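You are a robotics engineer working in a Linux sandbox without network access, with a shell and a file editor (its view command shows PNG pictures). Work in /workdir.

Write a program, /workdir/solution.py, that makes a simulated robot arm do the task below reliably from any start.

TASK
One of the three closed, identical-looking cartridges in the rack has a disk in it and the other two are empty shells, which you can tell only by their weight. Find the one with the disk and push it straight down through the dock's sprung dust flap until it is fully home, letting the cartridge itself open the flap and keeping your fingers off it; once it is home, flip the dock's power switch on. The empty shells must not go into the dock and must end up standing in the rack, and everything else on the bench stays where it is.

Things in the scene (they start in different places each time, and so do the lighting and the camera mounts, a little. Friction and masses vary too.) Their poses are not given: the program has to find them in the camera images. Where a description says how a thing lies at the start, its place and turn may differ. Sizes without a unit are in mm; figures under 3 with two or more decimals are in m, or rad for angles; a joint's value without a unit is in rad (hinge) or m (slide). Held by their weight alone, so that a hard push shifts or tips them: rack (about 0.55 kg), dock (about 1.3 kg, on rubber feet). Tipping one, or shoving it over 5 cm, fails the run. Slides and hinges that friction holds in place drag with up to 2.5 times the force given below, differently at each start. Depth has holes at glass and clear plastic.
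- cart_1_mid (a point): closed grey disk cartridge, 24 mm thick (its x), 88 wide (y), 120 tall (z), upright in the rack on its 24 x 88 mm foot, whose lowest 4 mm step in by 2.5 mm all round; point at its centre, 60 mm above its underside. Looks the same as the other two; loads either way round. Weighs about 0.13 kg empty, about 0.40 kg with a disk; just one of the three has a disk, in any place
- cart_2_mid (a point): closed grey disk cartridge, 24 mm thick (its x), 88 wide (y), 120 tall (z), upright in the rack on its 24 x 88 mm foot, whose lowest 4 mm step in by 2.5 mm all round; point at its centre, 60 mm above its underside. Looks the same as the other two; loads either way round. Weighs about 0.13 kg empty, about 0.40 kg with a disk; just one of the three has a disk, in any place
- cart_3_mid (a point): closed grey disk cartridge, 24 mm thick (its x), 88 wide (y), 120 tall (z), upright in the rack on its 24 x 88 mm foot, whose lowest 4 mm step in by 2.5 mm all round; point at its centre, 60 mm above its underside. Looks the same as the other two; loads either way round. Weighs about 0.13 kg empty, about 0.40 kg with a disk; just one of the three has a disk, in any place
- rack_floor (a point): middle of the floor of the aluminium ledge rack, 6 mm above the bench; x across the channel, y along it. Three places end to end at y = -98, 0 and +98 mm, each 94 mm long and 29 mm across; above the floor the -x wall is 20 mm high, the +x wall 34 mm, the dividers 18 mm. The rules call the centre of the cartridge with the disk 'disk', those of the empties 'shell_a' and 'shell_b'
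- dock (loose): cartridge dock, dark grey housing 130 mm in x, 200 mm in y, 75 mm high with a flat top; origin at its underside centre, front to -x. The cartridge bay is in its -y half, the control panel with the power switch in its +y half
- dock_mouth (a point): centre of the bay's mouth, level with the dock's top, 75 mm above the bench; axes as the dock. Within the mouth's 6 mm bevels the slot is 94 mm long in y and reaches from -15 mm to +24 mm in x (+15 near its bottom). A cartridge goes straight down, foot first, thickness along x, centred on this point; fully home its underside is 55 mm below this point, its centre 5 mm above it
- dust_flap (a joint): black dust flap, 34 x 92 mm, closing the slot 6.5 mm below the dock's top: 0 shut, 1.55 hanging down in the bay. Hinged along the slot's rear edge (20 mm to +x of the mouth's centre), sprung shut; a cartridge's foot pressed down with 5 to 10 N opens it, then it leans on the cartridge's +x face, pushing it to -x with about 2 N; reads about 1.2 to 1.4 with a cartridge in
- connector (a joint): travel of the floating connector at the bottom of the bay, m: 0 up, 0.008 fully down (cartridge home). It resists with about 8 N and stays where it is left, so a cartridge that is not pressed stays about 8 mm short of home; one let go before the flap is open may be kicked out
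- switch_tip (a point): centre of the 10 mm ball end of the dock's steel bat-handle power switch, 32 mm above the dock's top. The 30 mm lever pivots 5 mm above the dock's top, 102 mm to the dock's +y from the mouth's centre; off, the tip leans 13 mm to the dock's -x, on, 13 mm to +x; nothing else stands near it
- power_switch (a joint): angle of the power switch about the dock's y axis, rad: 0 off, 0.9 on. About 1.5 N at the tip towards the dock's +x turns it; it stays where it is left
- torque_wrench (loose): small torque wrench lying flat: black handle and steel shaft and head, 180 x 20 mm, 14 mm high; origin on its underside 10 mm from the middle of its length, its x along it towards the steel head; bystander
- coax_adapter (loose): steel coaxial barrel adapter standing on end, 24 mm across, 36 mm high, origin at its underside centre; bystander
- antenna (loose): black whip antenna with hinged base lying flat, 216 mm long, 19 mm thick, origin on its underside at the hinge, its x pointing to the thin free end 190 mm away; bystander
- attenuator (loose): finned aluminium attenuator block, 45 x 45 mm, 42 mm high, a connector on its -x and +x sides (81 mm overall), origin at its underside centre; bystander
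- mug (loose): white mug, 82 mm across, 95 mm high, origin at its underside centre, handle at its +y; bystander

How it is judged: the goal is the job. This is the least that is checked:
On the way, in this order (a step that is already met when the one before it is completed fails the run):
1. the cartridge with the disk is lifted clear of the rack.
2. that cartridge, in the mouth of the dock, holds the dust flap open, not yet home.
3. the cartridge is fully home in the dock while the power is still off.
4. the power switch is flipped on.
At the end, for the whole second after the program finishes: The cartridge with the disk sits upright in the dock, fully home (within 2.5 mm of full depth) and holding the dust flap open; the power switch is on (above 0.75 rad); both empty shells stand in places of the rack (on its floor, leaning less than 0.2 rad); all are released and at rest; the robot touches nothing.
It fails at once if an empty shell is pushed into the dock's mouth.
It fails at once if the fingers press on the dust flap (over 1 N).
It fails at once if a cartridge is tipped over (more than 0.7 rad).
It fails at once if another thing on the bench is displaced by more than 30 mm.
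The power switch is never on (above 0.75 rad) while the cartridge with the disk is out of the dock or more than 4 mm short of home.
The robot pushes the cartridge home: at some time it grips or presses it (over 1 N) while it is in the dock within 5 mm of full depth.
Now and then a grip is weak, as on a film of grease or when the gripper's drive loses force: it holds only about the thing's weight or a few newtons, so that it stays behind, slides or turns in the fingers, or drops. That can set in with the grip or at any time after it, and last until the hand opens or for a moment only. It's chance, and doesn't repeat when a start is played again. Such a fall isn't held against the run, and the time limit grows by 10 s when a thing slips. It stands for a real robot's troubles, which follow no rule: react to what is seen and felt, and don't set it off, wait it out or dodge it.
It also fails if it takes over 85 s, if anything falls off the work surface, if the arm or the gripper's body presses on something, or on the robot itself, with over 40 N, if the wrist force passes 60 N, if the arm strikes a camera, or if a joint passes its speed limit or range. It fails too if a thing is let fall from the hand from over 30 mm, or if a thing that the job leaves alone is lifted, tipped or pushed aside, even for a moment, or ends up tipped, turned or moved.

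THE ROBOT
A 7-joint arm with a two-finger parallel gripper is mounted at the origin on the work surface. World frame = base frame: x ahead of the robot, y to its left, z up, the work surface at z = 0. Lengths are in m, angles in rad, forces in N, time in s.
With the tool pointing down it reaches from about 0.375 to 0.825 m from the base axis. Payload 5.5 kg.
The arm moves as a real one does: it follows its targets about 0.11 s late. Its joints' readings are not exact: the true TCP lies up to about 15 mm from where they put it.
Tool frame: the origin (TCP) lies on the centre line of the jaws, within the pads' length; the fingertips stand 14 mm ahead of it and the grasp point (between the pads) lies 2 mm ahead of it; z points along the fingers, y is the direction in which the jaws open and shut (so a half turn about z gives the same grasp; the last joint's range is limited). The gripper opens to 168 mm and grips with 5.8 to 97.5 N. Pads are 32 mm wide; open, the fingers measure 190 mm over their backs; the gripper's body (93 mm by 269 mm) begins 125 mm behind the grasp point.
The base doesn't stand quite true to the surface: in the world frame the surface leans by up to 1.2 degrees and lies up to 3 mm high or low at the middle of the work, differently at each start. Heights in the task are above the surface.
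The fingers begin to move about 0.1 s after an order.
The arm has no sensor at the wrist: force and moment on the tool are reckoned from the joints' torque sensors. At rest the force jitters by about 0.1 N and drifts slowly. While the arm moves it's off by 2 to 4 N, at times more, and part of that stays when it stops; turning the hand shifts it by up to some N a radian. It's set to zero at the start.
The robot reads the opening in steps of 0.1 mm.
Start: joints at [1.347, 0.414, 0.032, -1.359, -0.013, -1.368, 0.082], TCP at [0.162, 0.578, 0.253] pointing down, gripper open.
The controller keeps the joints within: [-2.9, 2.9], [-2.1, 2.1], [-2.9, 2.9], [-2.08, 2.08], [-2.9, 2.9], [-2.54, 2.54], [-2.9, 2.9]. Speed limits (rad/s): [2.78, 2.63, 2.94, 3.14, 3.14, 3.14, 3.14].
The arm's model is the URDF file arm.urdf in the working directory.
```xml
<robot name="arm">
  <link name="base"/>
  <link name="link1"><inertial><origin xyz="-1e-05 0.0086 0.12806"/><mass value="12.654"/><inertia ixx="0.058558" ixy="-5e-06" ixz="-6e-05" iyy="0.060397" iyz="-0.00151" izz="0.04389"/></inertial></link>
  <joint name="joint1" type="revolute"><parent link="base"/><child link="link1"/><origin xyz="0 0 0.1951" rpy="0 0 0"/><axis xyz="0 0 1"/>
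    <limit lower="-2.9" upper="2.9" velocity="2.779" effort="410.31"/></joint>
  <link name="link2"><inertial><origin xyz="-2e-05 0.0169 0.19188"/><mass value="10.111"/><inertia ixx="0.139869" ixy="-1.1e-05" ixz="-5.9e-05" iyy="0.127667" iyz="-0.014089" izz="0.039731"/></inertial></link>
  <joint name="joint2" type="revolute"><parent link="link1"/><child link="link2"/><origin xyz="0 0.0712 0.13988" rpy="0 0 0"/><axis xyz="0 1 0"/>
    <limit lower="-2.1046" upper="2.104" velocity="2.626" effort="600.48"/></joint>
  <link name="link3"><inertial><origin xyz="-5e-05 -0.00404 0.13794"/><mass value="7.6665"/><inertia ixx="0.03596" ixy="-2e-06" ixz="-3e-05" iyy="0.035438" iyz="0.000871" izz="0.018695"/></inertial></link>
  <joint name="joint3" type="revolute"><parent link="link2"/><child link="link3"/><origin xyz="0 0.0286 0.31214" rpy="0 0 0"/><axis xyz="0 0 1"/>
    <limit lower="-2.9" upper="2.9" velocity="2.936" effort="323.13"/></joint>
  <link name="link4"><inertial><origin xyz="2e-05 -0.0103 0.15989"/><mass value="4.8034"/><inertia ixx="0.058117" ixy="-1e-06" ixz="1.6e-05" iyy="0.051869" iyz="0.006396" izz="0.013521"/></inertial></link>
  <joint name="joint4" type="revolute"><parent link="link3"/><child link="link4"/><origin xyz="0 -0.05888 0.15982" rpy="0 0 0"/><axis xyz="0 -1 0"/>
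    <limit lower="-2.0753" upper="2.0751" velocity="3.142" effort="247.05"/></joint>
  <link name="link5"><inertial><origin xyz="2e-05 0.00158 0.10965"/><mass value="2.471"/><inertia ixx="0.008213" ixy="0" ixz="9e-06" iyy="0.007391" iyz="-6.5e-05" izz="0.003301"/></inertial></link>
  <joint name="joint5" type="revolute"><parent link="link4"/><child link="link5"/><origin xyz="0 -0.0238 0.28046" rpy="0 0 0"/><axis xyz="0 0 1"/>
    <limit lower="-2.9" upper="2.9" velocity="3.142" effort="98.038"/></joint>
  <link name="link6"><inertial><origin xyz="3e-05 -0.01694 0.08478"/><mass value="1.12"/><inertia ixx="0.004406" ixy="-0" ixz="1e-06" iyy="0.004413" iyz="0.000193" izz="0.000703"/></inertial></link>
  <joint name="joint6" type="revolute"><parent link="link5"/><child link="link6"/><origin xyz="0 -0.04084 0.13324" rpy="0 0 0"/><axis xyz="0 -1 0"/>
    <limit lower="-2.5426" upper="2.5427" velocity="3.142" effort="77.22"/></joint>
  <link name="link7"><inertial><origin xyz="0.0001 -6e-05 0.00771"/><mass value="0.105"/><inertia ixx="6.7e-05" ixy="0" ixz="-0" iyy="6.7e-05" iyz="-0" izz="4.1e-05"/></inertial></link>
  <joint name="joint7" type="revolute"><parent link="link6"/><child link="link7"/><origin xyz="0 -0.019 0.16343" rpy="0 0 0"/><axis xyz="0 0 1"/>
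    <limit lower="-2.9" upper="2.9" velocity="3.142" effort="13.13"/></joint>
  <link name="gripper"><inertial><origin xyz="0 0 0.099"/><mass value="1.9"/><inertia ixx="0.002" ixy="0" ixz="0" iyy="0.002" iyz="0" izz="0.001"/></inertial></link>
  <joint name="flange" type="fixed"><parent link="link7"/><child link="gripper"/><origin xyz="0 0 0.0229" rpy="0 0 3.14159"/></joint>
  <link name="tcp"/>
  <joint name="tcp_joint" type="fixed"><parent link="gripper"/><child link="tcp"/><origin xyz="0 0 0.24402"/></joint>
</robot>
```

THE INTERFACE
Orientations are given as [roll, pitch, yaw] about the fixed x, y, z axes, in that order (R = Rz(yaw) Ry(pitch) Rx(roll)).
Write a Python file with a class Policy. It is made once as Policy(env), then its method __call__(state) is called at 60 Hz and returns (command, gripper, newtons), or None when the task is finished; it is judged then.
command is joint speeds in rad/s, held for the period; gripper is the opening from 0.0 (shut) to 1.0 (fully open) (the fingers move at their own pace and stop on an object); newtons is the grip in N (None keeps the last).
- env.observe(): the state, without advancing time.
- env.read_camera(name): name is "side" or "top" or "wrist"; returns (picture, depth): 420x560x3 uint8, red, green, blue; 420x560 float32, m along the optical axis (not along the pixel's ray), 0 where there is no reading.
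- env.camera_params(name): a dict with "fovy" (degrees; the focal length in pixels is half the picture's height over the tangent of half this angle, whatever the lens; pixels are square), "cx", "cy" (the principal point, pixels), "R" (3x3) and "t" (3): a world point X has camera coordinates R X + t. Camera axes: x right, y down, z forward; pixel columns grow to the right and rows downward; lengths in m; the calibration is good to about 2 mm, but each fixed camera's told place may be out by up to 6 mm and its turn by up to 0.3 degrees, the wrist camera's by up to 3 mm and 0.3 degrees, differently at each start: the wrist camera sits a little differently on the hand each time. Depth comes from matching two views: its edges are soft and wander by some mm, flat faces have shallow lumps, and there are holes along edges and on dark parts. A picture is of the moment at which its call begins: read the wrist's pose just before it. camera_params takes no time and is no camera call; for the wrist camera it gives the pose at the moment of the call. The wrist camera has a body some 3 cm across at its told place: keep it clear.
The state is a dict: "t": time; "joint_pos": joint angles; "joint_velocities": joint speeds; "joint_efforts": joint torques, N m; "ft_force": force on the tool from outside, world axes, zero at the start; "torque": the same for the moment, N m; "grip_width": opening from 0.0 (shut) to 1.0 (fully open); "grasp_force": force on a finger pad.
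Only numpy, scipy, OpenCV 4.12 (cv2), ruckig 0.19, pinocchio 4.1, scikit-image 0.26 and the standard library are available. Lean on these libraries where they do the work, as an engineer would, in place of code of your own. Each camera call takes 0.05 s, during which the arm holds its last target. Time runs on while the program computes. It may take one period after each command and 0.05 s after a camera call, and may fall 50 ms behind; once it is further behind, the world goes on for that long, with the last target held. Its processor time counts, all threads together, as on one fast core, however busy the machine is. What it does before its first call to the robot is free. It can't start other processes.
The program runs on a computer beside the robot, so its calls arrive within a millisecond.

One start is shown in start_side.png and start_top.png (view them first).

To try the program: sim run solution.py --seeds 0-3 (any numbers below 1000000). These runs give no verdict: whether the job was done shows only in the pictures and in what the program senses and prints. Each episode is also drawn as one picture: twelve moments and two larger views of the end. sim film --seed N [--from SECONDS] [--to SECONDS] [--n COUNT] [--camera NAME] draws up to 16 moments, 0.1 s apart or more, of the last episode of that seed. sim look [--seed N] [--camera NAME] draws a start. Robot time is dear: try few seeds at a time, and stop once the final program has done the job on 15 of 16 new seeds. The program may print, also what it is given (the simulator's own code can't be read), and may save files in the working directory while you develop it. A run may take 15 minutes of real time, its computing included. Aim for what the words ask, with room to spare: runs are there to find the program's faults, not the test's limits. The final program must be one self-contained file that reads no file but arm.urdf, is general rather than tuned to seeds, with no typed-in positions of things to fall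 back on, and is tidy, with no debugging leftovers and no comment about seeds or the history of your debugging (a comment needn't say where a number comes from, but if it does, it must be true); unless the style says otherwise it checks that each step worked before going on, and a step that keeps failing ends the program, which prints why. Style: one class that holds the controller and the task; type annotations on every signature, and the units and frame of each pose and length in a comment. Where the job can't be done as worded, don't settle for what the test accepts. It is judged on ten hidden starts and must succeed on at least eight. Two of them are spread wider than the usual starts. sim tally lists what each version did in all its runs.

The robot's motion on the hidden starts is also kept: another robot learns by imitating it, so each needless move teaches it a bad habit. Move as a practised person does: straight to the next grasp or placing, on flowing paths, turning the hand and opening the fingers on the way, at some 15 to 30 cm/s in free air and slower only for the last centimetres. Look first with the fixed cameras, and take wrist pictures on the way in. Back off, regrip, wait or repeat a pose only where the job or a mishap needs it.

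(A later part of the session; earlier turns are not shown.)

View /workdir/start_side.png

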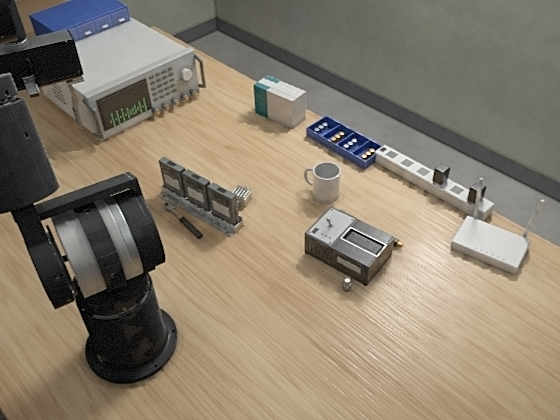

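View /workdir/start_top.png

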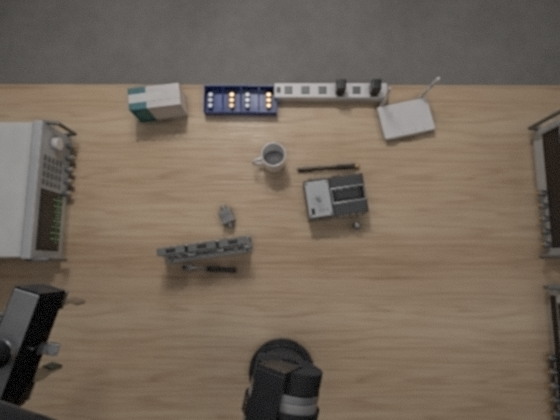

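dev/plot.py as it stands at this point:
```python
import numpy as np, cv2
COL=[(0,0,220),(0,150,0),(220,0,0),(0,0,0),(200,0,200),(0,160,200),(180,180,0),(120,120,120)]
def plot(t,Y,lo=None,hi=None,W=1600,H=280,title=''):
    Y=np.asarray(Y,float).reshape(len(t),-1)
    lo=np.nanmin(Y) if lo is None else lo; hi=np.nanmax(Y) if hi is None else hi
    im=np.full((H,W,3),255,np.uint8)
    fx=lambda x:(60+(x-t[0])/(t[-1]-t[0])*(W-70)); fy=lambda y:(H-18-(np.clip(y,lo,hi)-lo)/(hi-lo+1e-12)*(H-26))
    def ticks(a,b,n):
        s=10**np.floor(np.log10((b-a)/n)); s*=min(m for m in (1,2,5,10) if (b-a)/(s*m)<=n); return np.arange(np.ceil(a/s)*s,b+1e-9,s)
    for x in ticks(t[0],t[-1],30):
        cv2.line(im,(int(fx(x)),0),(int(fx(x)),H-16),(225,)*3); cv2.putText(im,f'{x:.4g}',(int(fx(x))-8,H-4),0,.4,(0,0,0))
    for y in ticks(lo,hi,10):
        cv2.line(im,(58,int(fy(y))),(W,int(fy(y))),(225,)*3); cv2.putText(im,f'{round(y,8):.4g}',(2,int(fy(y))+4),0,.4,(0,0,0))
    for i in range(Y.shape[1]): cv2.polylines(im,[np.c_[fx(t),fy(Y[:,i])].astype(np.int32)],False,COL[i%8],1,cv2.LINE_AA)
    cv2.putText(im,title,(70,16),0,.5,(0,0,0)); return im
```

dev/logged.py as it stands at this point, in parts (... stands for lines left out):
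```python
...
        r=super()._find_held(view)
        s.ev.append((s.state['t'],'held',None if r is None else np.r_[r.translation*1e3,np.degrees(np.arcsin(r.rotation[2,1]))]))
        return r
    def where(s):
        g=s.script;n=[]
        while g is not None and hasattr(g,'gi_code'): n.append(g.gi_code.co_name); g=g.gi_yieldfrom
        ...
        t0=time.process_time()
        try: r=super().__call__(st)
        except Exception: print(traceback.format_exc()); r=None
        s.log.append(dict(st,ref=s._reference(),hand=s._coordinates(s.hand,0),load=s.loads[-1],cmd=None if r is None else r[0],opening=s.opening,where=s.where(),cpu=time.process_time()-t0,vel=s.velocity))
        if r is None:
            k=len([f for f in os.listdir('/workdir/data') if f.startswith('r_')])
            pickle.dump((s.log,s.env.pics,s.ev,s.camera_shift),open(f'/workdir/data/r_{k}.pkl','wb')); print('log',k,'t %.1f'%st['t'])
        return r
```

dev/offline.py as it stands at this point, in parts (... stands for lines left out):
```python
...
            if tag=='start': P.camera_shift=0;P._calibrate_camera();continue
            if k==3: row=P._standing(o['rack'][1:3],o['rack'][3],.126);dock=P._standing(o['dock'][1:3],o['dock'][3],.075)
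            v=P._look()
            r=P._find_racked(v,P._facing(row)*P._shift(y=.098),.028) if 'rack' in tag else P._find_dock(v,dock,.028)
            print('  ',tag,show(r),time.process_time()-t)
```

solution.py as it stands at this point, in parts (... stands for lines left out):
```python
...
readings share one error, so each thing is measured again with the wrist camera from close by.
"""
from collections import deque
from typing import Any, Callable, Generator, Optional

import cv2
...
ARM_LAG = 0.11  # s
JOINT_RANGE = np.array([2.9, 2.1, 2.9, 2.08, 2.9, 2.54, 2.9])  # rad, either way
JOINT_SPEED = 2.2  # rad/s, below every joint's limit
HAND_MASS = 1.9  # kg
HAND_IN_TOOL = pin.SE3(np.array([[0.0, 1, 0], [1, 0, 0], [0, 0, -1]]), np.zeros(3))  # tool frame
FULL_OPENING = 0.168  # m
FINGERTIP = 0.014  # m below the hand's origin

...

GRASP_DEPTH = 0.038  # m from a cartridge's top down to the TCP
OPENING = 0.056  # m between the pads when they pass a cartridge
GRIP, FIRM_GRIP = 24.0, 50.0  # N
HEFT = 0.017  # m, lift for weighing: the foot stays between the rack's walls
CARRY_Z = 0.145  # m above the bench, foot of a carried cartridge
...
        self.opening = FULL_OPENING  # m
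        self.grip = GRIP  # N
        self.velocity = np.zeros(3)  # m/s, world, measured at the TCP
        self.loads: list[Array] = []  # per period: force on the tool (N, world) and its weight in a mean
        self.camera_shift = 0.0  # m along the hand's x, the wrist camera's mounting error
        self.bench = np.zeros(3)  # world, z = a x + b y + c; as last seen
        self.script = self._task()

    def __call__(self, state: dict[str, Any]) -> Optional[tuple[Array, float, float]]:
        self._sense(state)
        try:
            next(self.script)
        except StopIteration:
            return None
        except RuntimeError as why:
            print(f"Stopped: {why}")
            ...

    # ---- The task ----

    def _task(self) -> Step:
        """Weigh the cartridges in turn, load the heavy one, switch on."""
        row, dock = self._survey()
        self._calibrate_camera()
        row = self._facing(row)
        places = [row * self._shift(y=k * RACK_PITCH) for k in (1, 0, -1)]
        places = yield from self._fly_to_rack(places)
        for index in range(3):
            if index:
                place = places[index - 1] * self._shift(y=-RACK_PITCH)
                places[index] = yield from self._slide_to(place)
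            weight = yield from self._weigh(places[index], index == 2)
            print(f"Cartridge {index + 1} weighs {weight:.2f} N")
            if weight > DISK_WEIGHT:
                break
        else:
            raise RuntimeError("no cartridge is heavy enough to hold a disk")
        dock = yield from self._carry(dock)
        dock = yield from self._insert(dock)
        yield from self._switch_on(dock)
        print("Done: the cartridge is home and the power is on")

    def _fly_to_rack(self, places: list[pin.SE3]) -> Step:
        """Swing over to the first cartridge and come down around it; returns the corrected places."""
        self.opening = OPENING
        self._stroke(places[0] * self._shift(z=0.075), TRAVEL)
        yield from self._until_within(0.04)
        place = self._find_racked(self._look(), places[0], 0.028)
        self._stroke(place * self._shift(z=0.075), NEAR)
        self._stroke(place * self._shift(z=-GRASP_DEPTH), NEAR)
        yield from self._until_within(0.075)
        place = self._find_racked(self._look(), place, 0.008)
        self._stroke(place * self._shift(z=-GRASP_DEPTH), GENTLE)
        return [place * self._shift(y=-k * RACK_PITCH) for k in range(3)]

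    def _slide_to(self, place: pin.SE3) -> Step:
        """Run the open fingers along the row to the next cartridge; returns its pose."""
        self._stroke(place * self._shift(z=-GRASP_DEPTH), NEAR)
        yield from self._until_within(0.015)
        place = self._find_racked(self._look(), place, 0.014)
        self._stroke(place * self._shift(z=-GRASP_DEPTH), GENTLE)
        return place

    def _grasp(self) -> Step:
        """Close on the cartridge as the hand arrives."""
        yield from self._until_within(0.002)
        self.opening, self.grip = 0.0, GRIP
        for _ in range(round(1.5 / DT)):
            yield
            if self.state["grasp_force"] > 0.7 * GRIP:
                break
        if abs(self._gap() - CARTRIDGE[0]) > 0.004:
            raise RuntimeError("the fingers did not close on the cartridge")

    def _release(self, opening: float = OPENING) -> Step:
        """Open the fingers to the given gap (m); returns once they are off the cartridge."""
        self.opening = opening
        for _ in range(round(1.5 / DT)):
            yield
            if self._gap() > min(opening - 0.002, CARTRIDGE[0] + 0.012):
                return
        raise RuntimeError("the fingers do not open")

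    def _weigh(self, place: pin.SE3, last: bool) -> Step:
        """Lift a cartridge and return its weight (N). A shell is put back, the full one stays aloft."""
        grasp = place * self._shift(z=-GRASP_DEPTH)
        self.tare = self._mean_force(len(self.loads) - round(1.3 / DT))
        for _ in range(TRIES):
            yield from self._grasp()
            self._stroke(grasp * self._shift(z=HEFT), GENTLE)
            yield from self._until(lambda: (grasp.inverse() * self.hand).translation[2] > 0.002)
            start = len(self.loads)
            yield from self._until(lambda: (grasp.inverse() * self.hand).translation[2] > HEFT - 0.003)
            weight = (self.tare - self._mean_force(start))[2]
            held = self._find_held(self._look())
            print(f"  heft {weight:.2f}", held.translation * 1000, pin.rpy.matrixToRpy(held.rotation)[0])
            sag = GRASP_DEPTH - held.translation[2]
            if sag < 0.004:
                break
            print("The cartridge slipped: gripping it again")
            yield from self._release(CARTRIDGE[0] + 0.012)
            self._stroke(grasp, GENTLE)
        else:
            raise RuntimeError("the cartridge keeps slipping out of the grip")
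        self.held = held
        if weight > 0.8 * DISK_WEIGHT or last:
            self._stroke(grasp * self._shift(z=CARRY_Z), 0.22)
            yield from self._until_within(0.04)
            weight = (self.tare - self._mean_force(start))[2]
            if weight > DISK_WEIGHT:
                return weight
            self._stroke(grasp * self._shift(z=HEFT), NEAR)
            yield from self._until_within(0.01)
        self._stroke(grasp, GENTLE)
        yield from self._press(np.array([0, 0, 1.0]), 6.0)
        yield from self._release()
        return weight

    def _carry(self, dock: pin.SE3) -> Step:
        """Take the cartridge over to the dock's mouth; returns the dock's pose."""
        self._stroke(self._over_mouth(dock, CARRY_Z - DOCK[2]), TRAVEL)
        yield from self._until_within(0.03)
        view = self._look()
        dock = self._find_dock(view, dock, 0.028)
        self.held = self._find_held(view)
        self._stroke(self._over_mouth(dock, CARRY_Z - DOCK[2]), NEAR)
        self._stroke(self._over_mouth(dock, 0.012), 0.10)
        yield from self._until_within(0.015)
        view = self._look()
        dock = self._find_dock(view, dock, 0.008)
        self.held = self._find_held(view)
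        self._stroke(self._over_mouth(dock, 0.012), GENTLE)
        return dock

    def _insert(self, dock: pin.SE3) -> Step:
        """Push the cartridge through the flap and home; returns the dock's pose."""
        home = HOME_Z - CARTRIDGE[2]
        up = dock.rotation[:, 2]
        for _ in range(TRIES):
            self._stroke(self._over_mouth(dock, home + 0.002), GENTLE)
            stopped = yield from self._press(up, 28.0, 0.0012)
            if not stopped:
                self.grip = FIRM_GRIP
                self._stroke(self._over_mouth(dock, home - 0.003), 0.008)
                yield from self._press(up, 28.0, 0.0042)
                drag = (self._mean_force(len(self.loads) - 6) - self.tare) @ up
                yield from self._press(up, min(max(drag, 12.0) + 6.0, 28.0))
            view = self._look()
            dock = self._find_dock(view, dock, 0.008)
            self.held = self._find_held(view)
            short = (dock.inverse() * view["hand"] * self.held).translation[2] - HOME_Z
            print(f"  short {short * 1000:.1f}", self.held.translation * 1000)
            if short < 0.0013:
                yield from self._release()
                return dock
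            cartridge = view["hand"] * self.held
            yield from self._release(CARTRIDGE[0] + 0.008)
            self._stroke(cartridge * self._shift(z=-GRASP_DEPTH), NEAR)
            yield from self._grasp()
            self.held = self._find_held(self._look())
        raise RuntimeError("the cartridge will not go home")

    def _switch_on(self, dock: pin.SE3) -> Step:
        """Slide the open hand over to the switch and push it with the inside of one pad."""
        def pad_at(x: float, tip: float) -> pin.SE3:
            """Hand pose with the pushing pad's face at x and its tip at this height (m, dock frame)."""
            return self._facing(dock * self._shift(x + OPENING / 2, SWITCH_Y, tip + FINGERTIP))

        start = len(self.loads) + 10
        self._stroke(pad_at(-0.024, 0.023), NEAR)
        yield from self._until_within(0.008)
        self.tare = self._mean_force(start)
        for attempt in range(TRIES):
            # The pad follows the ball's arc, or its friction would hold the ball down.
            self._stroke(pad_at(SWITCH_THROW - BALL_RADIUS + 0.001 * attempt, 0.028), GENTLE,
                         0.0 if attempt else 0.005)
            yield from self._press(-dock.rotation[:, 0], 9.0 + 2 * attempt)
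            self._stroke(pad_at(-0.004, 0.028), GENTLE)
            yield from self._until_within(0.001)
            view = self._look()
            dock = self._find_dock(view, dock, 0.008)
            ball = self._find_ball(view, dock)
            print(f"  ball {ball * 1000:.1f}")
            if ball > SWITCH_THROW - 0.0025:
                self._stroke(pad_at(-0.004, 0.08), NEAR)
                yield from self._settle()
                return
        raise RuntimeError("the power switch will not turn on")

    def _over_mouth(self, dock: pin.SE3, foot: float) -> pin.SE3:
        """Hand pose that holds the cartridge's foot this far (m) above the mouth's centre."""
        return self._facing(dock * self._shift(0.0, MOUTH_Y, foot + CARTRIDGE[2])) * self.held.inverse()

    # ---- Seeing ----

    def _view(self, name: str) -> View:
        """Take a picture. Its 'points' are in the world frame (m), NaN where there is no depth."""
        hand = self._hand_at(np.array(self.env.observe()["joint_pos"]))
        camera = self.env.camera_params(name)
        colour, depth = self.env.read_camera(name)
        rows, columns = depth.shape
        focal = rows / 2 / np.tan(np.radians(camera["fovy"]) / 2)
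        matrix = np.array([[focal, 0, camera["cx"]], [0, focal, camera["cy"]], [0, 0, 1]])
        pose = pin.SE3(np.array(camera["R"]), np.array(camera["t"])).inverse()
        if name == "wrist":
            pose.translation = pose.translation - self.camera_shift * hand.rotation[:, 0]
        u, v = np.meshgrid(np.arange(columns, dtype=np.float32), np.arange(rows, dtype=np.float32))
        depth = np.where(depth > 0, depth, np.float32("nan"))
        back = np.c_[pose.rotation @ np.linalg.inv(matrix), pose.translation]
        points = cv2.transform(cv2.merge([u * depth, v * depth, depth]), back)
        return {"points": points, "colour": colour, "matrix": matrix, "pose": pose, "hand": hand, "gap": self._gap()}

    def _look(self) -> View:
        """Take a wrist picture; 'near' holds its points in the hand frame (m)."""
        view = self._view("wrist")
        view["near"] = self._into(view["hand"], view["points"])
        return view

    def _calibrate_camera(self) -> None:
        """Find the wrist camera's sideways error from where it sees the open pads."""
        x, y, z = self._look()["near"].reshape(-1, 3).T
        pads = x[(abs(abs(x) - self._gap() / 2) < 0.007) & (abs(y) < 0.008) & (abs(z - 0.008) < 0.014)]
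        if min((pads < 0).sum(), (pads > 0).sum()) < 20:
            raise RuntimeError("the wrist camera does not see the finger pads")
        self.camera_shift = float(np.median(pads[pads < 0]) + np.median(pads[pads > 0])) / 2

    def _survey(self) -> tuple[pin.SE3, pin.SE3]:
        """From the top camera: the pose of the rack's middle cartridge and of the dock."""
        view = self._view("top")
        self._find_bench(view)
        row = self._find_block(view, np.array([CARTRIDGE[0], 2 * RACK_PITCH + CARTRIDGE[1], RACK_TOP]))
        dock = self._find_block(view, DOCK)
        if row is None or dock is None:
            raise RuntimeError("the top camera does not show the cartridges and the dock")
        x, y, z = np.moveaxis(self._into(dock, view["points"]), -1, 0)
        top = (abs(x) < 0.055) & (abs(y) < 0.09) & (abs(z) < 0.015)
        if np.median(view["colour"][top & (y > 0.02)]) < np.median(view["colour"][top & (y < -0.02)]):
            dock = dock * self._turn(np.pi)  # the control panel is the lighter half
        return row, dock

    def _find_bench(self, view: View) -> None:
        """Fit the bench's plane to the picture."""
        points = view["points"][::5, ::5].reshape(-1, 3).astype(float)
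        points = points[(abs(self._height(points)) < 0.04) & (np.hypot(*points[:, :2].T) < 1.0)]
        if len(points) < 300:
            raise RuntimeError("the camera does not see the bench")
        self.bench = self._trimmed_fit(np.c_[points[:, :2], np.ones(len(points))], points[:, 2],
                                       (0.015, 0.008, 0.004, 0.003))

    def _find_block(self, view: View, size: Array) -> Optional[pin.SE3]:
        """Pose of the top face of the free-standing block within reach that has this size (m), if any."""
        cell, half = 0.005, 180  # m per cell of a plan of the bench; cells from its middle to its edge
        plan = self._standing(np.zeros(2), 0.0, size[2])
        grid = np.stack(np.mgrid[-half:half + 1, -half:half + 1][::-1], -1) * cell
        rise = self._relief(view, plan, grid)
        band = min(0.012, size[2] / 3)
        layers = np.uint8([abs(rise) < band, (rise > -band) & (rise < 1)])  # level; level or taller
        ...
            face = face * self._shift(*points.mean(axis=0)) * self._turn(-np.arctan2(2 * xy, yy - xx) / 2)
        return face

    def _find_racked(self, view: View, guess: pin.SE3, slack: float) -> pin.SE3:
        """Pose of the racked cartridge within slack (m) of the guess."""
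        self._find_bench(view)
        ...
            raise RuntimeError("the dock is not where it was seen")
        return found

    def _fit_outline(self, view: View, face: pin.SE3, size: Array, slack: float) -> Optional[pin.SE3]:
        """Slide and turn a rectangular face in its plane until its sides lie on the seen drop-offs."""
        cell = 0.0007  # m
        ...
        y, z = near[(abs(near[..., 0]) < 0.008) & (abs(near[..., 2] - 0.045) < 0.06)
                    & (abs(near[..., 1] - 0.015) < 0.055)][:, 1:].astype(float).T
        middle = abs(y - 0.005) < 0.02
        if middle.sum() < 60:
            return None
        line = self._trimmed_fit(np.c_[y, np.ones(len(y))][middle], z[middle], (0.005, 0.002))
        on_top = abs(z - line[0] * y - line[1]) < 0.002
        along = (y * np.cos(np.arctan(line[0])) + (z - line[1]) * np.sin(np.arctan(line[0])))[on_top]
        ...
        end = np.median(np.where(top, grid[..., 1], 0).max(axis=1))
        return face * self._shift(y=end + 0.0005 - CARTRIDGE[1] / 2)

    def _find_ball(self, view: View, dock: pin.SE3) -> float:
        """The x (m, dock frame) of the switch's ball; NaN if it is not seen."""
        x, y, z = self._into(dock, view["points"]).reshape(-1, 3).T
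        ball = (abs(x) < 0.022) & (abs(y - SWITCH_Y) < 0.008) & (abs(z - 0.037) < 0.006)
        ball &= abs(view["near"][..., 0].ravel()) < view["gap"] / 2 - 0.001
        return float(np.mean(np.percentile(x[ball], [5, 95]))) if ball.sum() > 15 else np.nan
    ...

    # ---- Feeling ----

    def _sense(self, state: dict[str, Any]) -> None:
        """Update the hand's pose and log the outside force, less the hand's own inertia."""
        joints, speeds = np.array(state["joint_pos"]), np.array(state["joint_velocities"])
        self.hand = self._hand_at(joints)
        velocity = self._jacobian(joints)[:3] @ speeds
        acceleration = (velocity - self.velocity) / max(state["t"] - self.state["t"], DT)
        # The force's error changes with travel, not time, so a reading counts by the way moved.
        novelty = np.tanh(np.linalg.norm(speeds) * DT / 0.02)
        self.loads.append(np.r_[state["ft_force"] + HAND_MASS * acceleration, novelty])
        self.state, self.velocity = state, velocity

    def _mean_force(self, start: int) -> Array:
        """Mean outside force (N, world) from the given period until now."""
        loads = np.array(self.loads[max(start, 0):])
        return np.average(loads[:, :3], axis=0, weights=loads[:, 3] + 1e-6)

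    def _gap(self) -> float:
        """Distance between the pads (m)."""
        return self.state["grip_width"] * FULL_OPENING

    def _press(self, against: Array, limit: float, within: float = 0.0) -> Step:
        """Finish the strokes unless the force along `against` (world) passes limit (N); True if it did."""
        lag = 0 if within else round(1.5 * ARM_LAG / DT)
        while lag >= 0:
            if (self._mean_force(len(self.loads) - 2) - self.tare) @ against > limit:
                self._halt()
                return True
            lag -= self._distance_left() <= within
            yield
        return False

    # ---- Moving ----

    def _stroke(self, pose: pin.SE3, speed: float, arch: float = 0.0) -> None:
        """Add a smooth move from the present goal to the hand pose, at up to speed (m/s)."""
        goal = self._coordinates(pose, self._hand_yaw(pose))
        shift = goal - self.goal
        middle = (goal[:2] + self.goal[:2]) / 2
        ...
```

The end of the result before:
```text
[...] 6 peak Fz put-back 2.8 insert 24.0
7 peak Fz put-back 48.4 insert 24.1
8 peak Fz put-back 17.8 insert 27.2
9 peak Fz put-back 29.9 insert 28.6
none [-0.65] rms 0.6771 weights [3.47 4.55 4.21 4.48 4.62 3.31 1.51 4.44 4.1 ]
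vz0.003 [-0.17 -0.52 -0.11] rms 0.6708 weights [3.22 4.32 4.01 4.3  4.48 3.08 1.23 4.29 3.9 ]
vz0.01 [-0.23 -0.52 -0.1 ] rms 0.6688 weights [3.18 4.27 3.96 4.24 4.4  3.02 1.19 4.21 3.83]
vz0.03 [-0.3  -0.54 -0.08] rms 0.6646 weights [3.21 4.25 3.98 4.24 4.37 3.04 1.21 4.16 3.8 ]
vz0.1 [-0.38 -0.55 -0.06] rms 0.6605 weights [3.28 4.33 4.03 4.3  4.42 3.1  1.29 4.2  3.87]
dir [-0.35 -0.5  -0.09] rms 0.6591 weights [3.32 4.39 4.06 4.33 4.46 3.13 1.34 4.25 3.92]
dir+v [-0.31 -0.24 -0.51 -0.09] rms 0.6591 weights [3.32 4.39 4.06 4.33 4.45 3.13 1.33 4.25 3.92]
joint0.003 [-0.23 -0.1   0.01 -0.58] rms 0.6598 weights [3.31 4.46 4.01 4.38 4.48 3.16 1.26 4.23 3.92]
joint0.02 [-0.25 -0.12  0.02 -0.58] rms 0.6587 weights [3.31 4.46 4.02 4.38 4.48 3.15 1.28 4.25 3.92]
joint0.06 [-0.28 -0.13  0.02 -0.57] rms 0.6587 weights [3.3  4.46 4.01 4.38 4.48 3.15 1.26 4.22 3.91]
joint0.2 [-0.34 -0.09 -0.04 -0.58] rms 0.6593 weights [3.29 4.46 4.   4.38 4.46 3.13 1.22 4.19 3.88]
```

```bash
cd /workdir; cat > dev/sw.py <<'E'
import sys,pickle,numpy as np,cv2
sys.path.insert(0,'/workdir/dev'); from plot import plot
P=[]
for k in map(int,sys.argv[1:]):
    log,pics,ev,sh=pickle.load(open(f'/workdir/data/r_{k}.pkl','rb'))
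    A=lambda n:np.array([l[n] for l in log]); t=A('t');L=A('load');w=A('where');H=A('hand');R=A('ref')
    i=np.argmax(['_switch' in x for x in w]); s=slice(i+30,None); yaw=H[i,5]; ex=np.r_[np.cos(yaw),np.sin(yaw),0]
    F=L[:,:3]-L[i+15:i+40,:3].mean(0); o=H[i-16,:3]
    P.append(plot(t[s],np.c_[F@ex,A('grasp_force'),F[:,2],((H[:,:3]-o)@ex*1e3-28),(H[:,2]-o[2])*1e3+13-28,(R[:,2]-o[2])*1e3+13-28][s],-12,12,W=800,H=380,title=f'{k}: Fx red, pad force green, Fz blue, pad x black, tip-28 magenta'))
cv2.imwrite('/workdir/pics/f.png',np.vstack([np.hstack(P[i:i+2]) for i in range(0,len(P),2)]))
E
python3 dev/sw.py 2 3 5 6 7 8
```

View /workdir/pics/f.png

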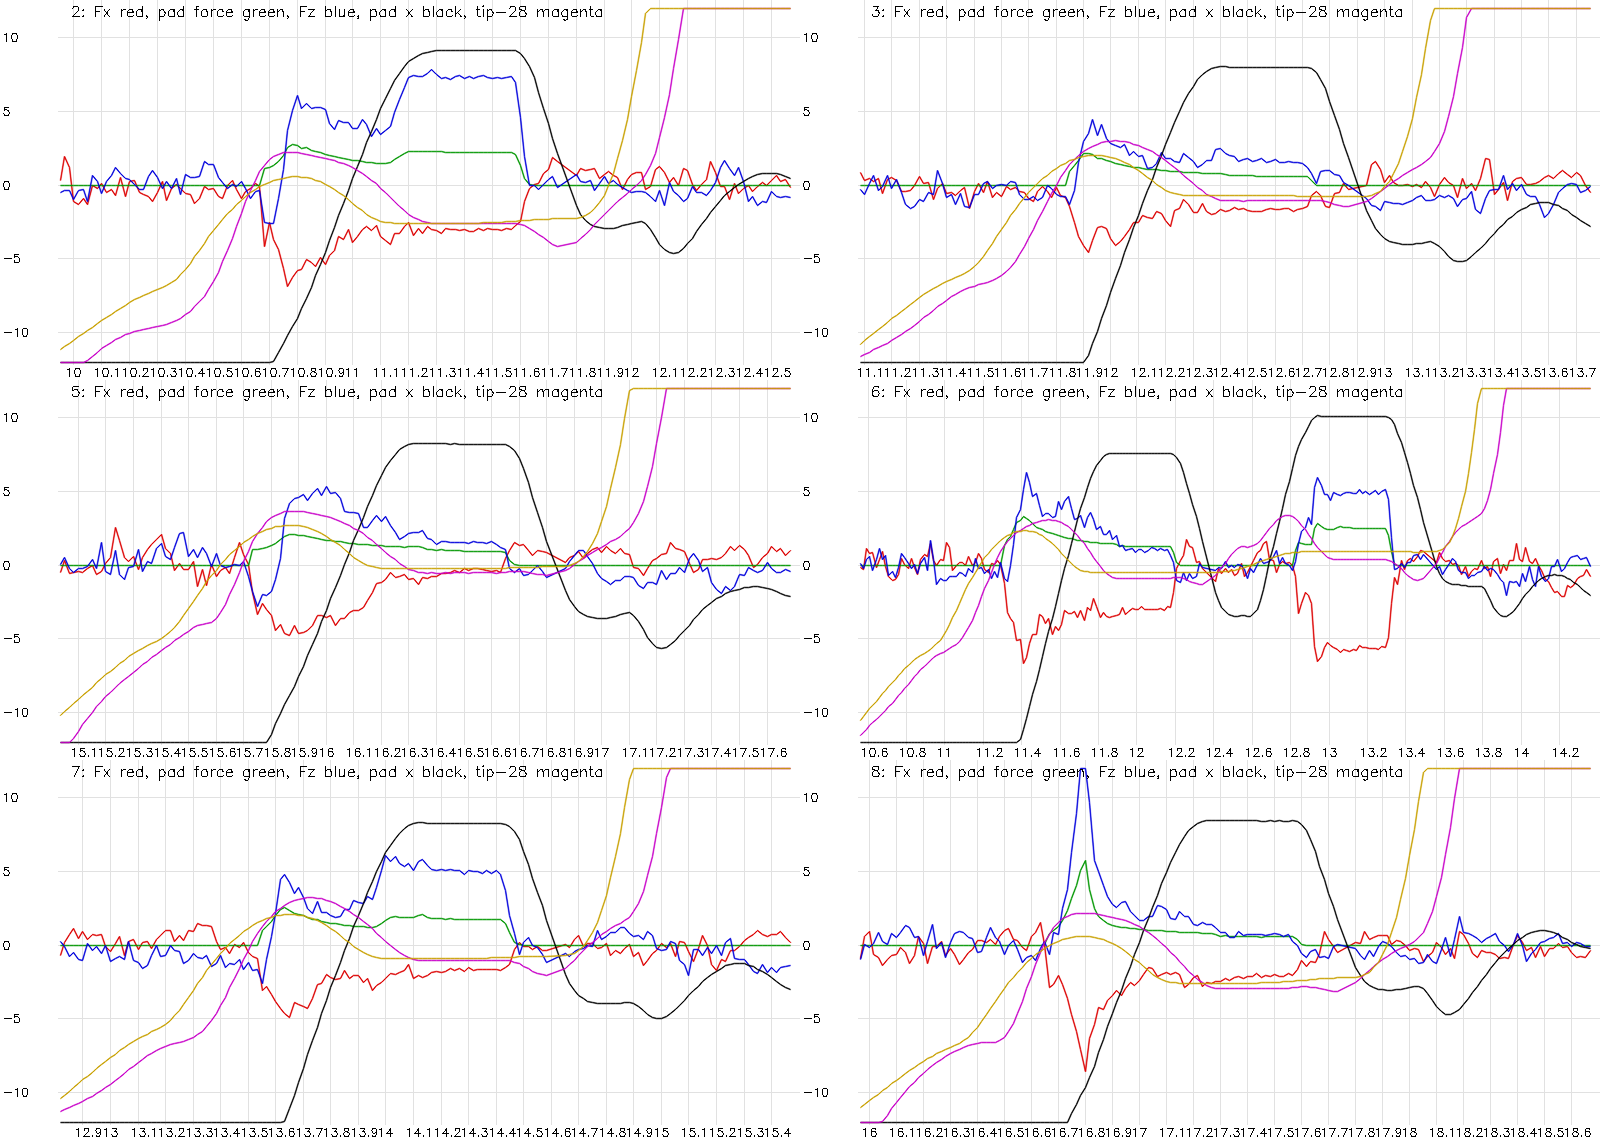

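```bash
cd /workdir; cp solution.py dev/sol_v1.py; python3 - <<'E'
s=open('solution.py').read()
def rep(a,b):
    global s
    assert s.count(a)==1,(a,s.count(a)); s=s.replace(a,b)
def between(a,b,new):
    global s
    i=s.index(a); j=s.index(b,i); s=s[:i]+new+s[j:]
between('GRIP, FIRM_GRIP','TRIES = 4','''GRIP, FIRM_GRIP = 18.0, 50.0  # N; the lighter grip slips before a knock can overload the wrist
HEFT = 0.024  # m, lift for weighing
CARRY_Z = 0.145  # m above the bench, foot of a carried cartridge
HEAVY = 2.3  # N, between the heaviest shell and the lightest full cartridge
TRAVEL, NEAR, GENTLE, CREEP = 0.28, 0.16, 0.055, 0.009  # m/s
''')
rep("HAND_MASS = 1.9  # kg\n","HAND_MASS = 1.9  # kg\nFORCE_DRAG = 0.35  # N by which the force reading opposes the hand's motion\n")
between("        self.loads: list[Array]","        self.camera_shift",'''        self.loads: list[Array] = []  # per period: force on the tool (N, world) and its weight in a mean
        self.idle_loads: deque[Array] = deque(maxlen=150)  # the latest of them with the hand empty
        self.tare = np.zeros(3)  # N, world, the force reading of the empty hand
        self.held: Optional[pin.SE3] = None  # hand frame, the gripped cartridge
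''')
rep('''        try:
            next(self.script)
''','''        try:
            if self.held is not None and self._gap() < CARTRIDGE[0] - 0.005:
                self.script.throw(InterruptedError("the cartridge fell out of the hand"))
            else:
                next(self.script)
''')
between("    def _task(","    # ---- Seeing",'''    def _task(self) -> Step:
        """Weigh the cartridges in turn, load the heavy one, switch on."""
        row, self.dock = self._survey()
        self._calibrate_camera()
        place = yield from self._fly_to(self._facing(row) * self._shift(y=RACK_PITCH))
        index, weights = 0, np.full(3, np.inf)
        for _ in range(2 * len(weights)):
            weights[index] = yield from self._try_cartridge(place)
            if weights[index] > HEAVY:
                yield from self._switch_on()
                print("Done: the cartridge is home and the power is on")
                return
            last, index = index, int(np.argmax(weights))  # one not yet weighed, or else the heaviest
            place = yield from self._slide_to(place * self._shift(y=(last - index) * RACK_PITCH))
        raise RuntimeError("no cartridge is heavy enough to hold a disk")

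    def _try_cartridge(self, place: pin.SE3) -> Step:
        """Weigh the cartridge at this place of the rack, then load it or put it back; returns N."""
        stand = place
        for _ in range(TRIES):
            try:
                weight, start = yield from self._pick(stand)
                if weight > HEAVY:
                    yield from self._carry_to_dock()
                    weight = self._weight(start)
                print(f"The cartridge weighs {weight:.1f} N")
                if weight > HEAVY:
                    yield from self._insert()
                    return weight
                stand = yield from self._set_down(place)
                if abs((place.inverse() * stand).translation[2]) < 0.003:
                    return weight
                print("The shell is not seated: placing it again")
            except InterruptedError as mishap:
                print(f"Recovering: {mishap}")
                stand = yield from self._retrieve(place)
        raise RuntimeError("the cartridge keeps getting away")

    def _fly_to(self, guess: pin.SE3) -> Step:
        """Swing over to a racked cartridge and come down around it; returns its pose."""
        self.opening = OPENING
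        self._stroke(guess * self._shift(z=0.075), TRAVEL)
        yield from self._until_within(0.02)
        place = self._find_standing(self._look(), guess, CARTRIDGE, RACK_TOP, 0.028)
        self._stroke(place * self._shift(z=0.075), NEAR)
        self._stroke(place * self._shift(z=-GRASP_DEPTH), NEAR)
        yield from self._until_within(0.06)
        place = self._find_standing(self._look(), place, CARTRIDGE, RACK_TOP, 0.008)
        self._stroke(place * self._shift(z=-GRASP_DEPTH), GENTLE)
        return place

    def _slide_to(self, guess: pin.SE3) -> Step:
        """Run the open fingers along the row to another cartridge; returns its pose."""
        self._stroke(guess * self._shift(z=-GRASP_DEPTH), NEAR)
        yield from self._until_within(0.012)
        place = self._find_standing(self._look(), guess, CARTRIDGE, RACK_TOP, 0.014)
        self._stroke(place * self._shift(z=-GRASP_DEPTH), GENTLE)
        return place

    def _pick(self, stand: pin.SE3) -> Step:
        """Lift the standing cartridge: a light one a little, a heavy one to carrying height.

        Returns its weight (N) and the period from which it has hung free.
        """
        for _ in range(TRIES):
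            yield from self._grasp()
            seat = self.hand
            self._stroke(seat * self._shift(z=HEFT), GENTLE)
            yield from self._until(lambda: (seat.inverse() * self.hand).translation[2] > 0.002)
            start = len(self.loads)
            yield from self._until(lambda: (seat.inverse() * self.hand).translation[2] > HEFT - 0.004)
            weight = self._weight(start)
            self.held = seat.inverse() * stand
            slip = self._measure_slip(self._look())
            if slip < 0.004 and weight > HEAVY:
                start = len(self.loads)
                self._stroke(self._raised(stand), 0.22)
                yield from self._until_within(0.025)
                weight = self._weight(start)
                slip = self._measure_slip(self._look())
            if slip < 0.004:
                return weight, start
            print(f"The cartridge slipped by {slip * 1000:.0f} mm: gripping it again")
            stand = yield from self._set_down(stand)
            self._stroke(stand * self._shift(z=-GRASP_DEPTH), NEAR)
        raise RuntimeError("the cartridge keeps slipping in the grip")

    def _set_down(self, place: pin.SE3) -> Step:
        """Stand the held cartridge at the place and let go; returns the pose it is left in."""
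        up = place.rotation[:, 2]
        offset = (place.inverse() * self._pose(self.goal) * self.held).translation
        if np.hypot(*offset[:2]) > 0.02:
            self._stroke(self._raised(self._pose(self.goal) * self.held), NEAR)
            yield from self._until_within(0.025)
            self._stroke(self._raised(place), TRAVEL)
            yield from self._until_within(0.002)
        if np.hypot(*offset[:2]) > 0.02 or offset[2] > 2 * HEFT:
            self._measure_slip(self._look())
            self._stroke(place * self._shift(z=0.05) * self.held.inverse(), NEAR)
            yield from self._until_within(0.005)
            self._measure_slip(self._look())
        self._stroke(place * self._shift(z=0.0015) * self.held.inverse(), GENTLE)
        if not (yield from self._press(up, 4.0, 0.001)):
            self._stroke(place * self._shift(z=-0.003) * self.held.inverse(), CREEP)
            yield from self._press(up, 3.0)
        yield from self._release(OPENING)
        view = self._look()
        return view["hand"] * self._find_held(view)

    def _carry_to_dock(self) -> Step:
        """Take the cartridge over to the dock and bring its foot down towards the mouth."""
        self._stroke(self._over_mouth(CARRY_Z - DOCK[2]), TRAVEL)
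        yield from self._until_within(0.02)
        self._look_at_dock(0.028)
        self._stroke(self._over_mouth(CARRY_Z - DOCK[2]), NEAR)
        self._stroke(self._over_mouth(0.012), 0.10)
        yield from self._until_within(0.008)

    def _insert(self) -> Step:
        """Push the cartridge through the flap until it is seen to be home, and let go."""
        for _ in range(TRIES):
            self._look_at_dock(0.008)
            yield from self._push_home()
            before = self.held
            short = self._look_at_dock(0.008)
            if short < 0.0015:
                yield from self._release(OPENING)
                return
            if self.held.translation[2] - before.translation[2] > 0.0015:
                print(f"The fingers slid with {short * 1000:.0f} mm to go: gripping higher up")
                foot = HOME_Z + short - CARTRIDGE[2]
                yield from self._release(CARTRIDGE[0] + 0.008)
                self.held = self._shift(z=GRASP_DEPTH)
                pose, self.held = self._over_mouth(foot), None
                self._stroke(pose, NEAR)
                yield from self._grasp()
            elif short > 0.012:
                print("The cartridge is stuck: lifting it and aiming again")
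                self._stroke(self._over_mouth(0.012), GENTLE)
                yield from self._until_within(0.001)
        raise RuntimeError("the cartridge will not go home")

    def _push_home(self) -> Step:
        """Press the cartridge down the slot until it meets a hard stop."""
        up, home = self.dock.rotation[:, 2], HOME_Z - CARTRIDGE[2]
        foot = (self.dock.inverse() * self._pose(self.goal) * self.held).translation[2] - CARTRIDGE[2]
        self._stroke(self._over_mouth(foot), GENTLE)
        if foot > home + 0.008:
            self._stroke(self._over_mouth(home + 0.008), GENTLE)
            if (yield from self._press(up, 22.0, 0.016)):
                return
            self.grip = FIRM_GRIP  # past the flap
            yield from self._press(up, 6.0, 0.001)  # up to the connector
        self.grip = FIRM_GRIP
        self._stroke(self._over_mouth(home + 0.002), 0.02)
        if (yield from self._press(up, 25.0, 0.0005)):
            return
        self._stroke(self._over_mouth(home - 0.003), CREEP)
        if not (yield from self._press(up, 25.0, 0.004)):
            drag = (self._mean(self.loads[-4:]) - self.tare) @ up  # the connector's
            yield from self._press(up, float(np.clip(drag + 6.0, 12.0, 25.0)))

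    def _switch_on(self) -> Step:
        """Slide the open hand over to the switch and push it with the inside of one pad."""
        def pad_at(x: float, tip: float) -> pin.SE3:
            """Hand pose with the pushing pad's face at x and its tip at this height (m, dock frame)."""
            return self._facing(self.dock * self._shift(x + OPENING / 2, SWITCH_Y, tip + FINGERTIP))

        self._stroke(pad_at(-0.024, 0.015), NEAR)
        yield from self._until_within(0.006)
        self.tare = self._mean(self.loads[-25:])
        for attempt in range(TRIES):
            # The pad climbs with the ball, or its friction would hold the ball down.
            end = SWITCH_THROW - BALL_RADIUS + 0.001 * (attempt + 1)
            self._stroke(pad_at(end, 0.028), GENTLE, arch=0.005)
            yield from self._press(-self.dock.rotation[:, 0], 9.0 + attempt)
            self._stroke(pad_at(-0.006, 0.028), GENTLE)
            yield from self._until_within(0.008)
            self._stroke(pad_at(-0.006, 0.075), NEAR)
            yield from self._until_within(0.01)
            view = self._look()
            self.dock = self._find_standing(view, self.dock, DOCK, DOCK[2], 0.008)
            ball = self._find_ball(view)
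            print(f"The switch's ball is at {ball * 1000:+.1f} mm")
            if ball > SWITCH_THROW - 0.003:
                yield from self._settle()
                return
            self._stroke(pad_at(np.nan_to_num(ball, nan=-SWITCH_THROW) - 0.013, 0.075), NEAR)
            self._stroke(pad_at(np.nan_to_num(ball, nan=-SWITCH_THROW) - 0.013, 0.02), NEAR)
            yield from self._until_within(0.002)
        raise RuntimeError("the power switch will not turn on")

    def _retrieve(self, place: pin.SE3) -> Step:
        """stub"""
        self.held = None
        self._halt()
        self.opening = FULL_OPENING
        for _ in range(60):
            yield
        self._look()
        raise RuntimeError("dropped")

    def _grasp(self) -> Step:
        """Close on the cartridge as the hand arrives."""
        yield from self._until_within(0.001)
        self.tare = self._mean(self.idle_loads)
        self.opening, self.grip = 0.0, GRIP
        gaps = deque([np.inf], maxlen=3)
        for _ in range(round(1.0 / DT)):
            yield
            gaps.append(self._gap())
            if abs(gaps[-1] - CARTRIDGE[0]) < 0.003 and gaps[0] - gaps[-1] < 0.0005:
                self.held = self._shift(z=GRASP_DEPTH)
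                return
        raise InterruptedError("the fingers did not close on the cartridge")

    def _release(self, opening: float) -> Step:
        """Open the fingers to the given gap (m); returns once they are off the cartridge."""
        self.opening, self.held = opening, None
        for _ in range(round(1.5 / DT)):
            yield
            if self._gap() > min(opening - 0.002, CARTRIDGE[0] + 0.012):
                return
        raise RuntimeError("the fingers do not open")

    def _raised(self, stand: pin.SE3) -> pin.SE3:
        """Hand pose that holds the cartridge at carrying height straight above the given pose."""
        rise = CARRY_Z + CARTRIDGE[2] - self._height(stand.translation)
        return stand * self._shift(z=max(rise, 0.0)) * self.held.inverse()

    def _over_mouth(self, foot: float) -> pin.SE3:
        """Hand pose that holds the cartridge's foot this far (m) above the mouth's centre."""
        return self._facing(self.dock * self._shift(0.0, MOUTH_Y, foot + CARTRIDGE[2])) * self.held.inverse()

''')
between("    def _find_racked(","    def _fit_outline(",'''    def _find_standing(self, view: View, guess: pin.SE3, size: Array, height: float, slack: float) -> pin.SE3:
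        """Pose of the block of this size whose top is at height and within slack of the guess (all m)."""
        self._find_bench(view)
        found = self._fit_outline(view, self._standing(guess.translation, self._yaw(guess), height), size, slack)
        if found is None:
            raise RuntimeError(f"the {'dock' if size is DOCK else 'cartridge'} is not where it was seen")
        return found

    def _look_at_dock(self, slack: float) -> float:
        """Measure the dock, to within slack (m), and the held cartridge; returns m it has to go down."""
        view = self._look()
        self.dock = self._find_standing(view, self.dock, DOCK, DOCK[2], slack)
        self._measure_slip(view)
        return float((self.dock.inverse() * view["hand"] * self._find_held(view)).translation[2] - HOME_Z)

    def _measure_slip(self, view: View) -> float:
        """How far (m) the cartridge's top or foot has moved in the fingers; updates `held` if it has."""
        seen = self._find_held(view)
        moved = self.held.inverse() * seen
        slide, foot = moved.translation[1:], (moved.act(np.array([0, 0, -CARTRIDGE[2]])) + CARTRIDGE)[1:]
        slip = max(np.linalg.norm(slide), abs(foot[0] - CARTRIDGE[1]))
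        if slip > 0.002:
            self.held = seen
        return float(slip)

''')
rep('''        slide, foot = moved.translation[1:], (moved.act(np.array([0, 0, -CARTRIDGE[2]])) + CARTRIDGE)[1:]
        slip = max(np.linalg.norm(slide), abs(foot[0] - CARTRIDGE[1]))
''','''        slip = max(np.linalg.norm(moved.translation[1:]), abs(moved.rotation[1, 2]) * CARTRIDGE[2] / 2)
''')
rep('''-> Optional[pin.SE3]:
        """Pose of the cartridge between the fingers, in the hand frame; None if there is none."""''','''-> pin.SE3:
        """Pose of the cartridge between the fingers, in the hand frame."""''')
rep('''        if middle.sum() < 60:
            return None
''','''        if middle.sum() < 60:
            raise InterruptedError("the cartridge is not between the fingers")
''')
rep("def _find_ball(self, view: View, dock: pin.SE3)","def _find_ball(self, view: View)")
rep('''        x, y, z = self._into(dock, view["points"]).reshape(-1, 3).T
''','''        x, y, z = self._into(self.dock, view["points"]).reshape(-1, 3).T
''')
rep("        self.script = self._task()","        self.dock = pin.SE3.Identity()  # as last seen\n        self.script = self._task()")
between("    def _sense(","    def _gap(",'''    def _sense(self, state: dict[str, Any]) -> None:
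        """Update the hand's pose and log the outside force, less what the hand's own motion adds."""
        joints, speeds = np.array(state["joint_pos"]), np.array(state["joint_velocities"])
        velocity = self._jacobian(joints)[:3] @ speeds
        acceleration = (velocity - self.velocity) / max(state["t"] - self.state["t"], DT)
        heading = velocity / (np.linalg.norm(velocity) + 0.003)
        # The reading's error changes with travel, not time, so a reading counts by the way moved.
        novelty = np.tanh(np.linalg.norm(speeds) * DT / 0.02)
        self.loads.append(np.r_[state["ft_force"] + HAND_MASS * acceleration + FORCE_DRAG * heading, novelty])
        self.state, self.hand, self.velocity = state, self._hand_at(joints), velocity
        if self._gap() > CARTRIDGE[0] + 0.016:
            self.idle_loads.append(self.loads[-1])

    @staticmethod
    def _mean(loads: Sequence[Array]) -> Array:
        """Mean force (N, world) of logged loads."""
        table = np.array(loads)
        return np.average(table[:, :3], axis=0, weights=table[:, 3] + 1e-6)

    def _weight(self, start: int) -> float:
        """Weight (N) of what has hung in the hand from the given period until now."""
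        return float((self.tare - self._mean(self.loads[start:]))[2])

''')
between("    def _press(","    # ---- Moving",'''    def _press(self, against: Array, limit: float, within: float = 0.0) -> Step:
        """Move on until the force along `against` (world) passes limit (N), then halt and return True.

        Returns False once the reference is within the given distance (m) of the goal or, with no
        distance given, once the arm has caught up with it.
        """
        lag = 0 if within else round(ARM_LAG / DT)
        while lag >= 0:
            if min((load[:3] - self.tare) @ against for load in self.loads[-2:]) > limit:
                self._halt()
                return True
            lag -= self._distance_left() <= within
            yield
        return False

''')
rep("Generator, Optional","Generator, Optional, Sequence")
open('solution.py','w').write(s)
s=open('dev/logged.py').read()
s=s.replace("    def where(s):","""    def _weight(s,i):
        w=super()._weight(i); s.ev.append((s.state['t'],'weight',round(w,2))); return w
    def _look_at_dock(s,x):
        w=super()._look_at_dock(x); s.ev.append((s.state['t'],'short',round(w*1e3,2))); return w
    def fault(s,st,r): return r
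    def where(s):""").replace("        s.log.append(","        if r is not None: r=s.fault(st,r)\n        s.log.append(")
s=s.replace("print('log',k,'t %.1f'%st['t'])","print('log',k,'t %.1f'%st['t'],'w',[e[2] for e in s.ev if e[1]=='weight'],'short',[e[2] for e in s.ev if e[1]=='short'][2:])")
open('dev/logged.py','w').write(s)
E
sed -i 's/P._find_racked(v,P._facing(row)\*P._shift(y=.098),.028)/P._find_standing(v,P._facing(row)*P._shift(y=.098),S.CARTRIDGE,.126,.028)/; s/P._find_dock(v,dock,.028)/P._find_standing(v,dock,S.DOCK,.075,.028)/' dev/offline.py
sim run dev/logged.py --seeds 5,9-15 | grep -v drawn
```

```text
seed 5: ran (21.05 s, 0.05 s of it while the program computed)
  peaks (forces smoothed over 0.04 s; joint_speed as a share of its limit): {'wrist_N': 34.62, 'joint_speed': 0.27}
  printed:
    The cartridge weighs 1.4 N
    The cartridge weighs 1.9 N
    The cartridge weighs 3.8 N
    The switch's ball is at +12.9 mm
    Done: the cartridge is home and the power is on
    log 12 t 19.8 w [1.38, 1.91, 3.22, 3.96, 3.85] short [1.02]
seed 9: ran (22.43 s, 0.05 s of it while the program computed)
  peaks (forces smoothed over 0.04 s; joint_speed as a share of its limit): {'wrist_N': 36.09, 'joint_speed': 0.27}
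  printed:
    The cartridge weighs 1.4 N
    The cartridge weighs 1.3 N
    The cartridge weighs 4.2 N
    The switch's ball is at +12.3 mm
    Done: the cartridge is home and the power is on
    log 13 t 21.1 w [1.43, 1.27, 4.61, 4.26, 4.21] short [0.12]
seed 10: ran (15.02 s)
  peaks (forces smoothed over 0.04 s; joint_speed as a share of its limit): {'wrist_N': 26.82, 'joint_speed': 0.21}
  printed:
    The cartridge weighs 4.5 N
    The switch's ball is at +12.9 mm
    Done: the cartridge is home and the power is on
    log 10 t 13.7 w [4.76, 4.89, 4.51] short [0.49]
seed 11: ran (17.33 s, 0.12 s of it while the program computed)
  peaks (forces smoothed over 0.04 s; joint_speed as a share of its limit): {'wrist_N': 38.13, 'joint_speed': 0.22}
  printed:
    The cartridge weighs 0.9 N
    The cartridge weighs 3.4 N
    The switch's ball is at +12.6 mm
    Done: the cartridge is home and the power is on
    log 11 t 16.0 w [0.95, 3.26, 3.72, 3.43] short [0.32]
seed 12: ran (22.37 s)
  peaks (forces smoothed over 0.04 s; joint_speed as a share of its limit): {'wrist_N': 29.49, 'joint_speed': 0.2}
  printed:
    The cartridge weighs 1.3 N
    The cartridge weighs 1.3 N
    The cartridge weighs 3.6 N
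    The switch's ball is at +12.6 mm
    Done: the cartridge is home and the power is on
    log 15 t 21.1 w [1.31, 1.31, 3.06, 3.87, 3.62] short [0.15]
seed 13: ran (19.31 s, 0.06 s of it while the program computed)
  peaks (forces smoothed over 0.04 s; joint_speed as a share of its limit): {'wrist_N': 33.69, 'joint_speed': 0.22}
  printed:
    The cartridge weighs 1.1 N
    The cartridge weighs 3.8 N
    The switch's ball is at +12.6 mm
    Done: the cartridge is home and the power is on
    log 14 t 18.0 w [1.06, 3.55, 4.19, 3.83] short [0.75]
seed 14: ran (17.31 s, 0.06 s of it while the program computed)
  peaks (forces smoothed over 0.04 s; joint_speed as a share of its limit): {'wrist_N': 31.58, 'joint_speed': 0.3}
  printed:
    The cartridge weighs 1.0 N
    The cartridge weighs 3.2 N
    The switch's ball is at +11.7 mm
    Done: the cartridge is home and the power is on
    log 16 t 16.0 w [1.01, 3.52, 3.18, 3.23] short [0.43]
seed 15: ran (19.61 s, 0.07 s of it while the program computed)
  peaks (forces smoothed over 0.04 s; joint_speed as a share of its limit): {'wrist_N': 37.37, 'joint_speed': 0.26}
  printed:
    The cartridge weighs 1.3 N
    The cartridge weighs 1.1 N
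    The cartridge weighs 3.8 N
    The switch's ball is at +12.5 mm
    Done: the cartridge is home and the power is on
    log 17 t 18.3 w [1.27, 1.05, 3.29, 4.32, 3.84] short [1.31]
8 run
```

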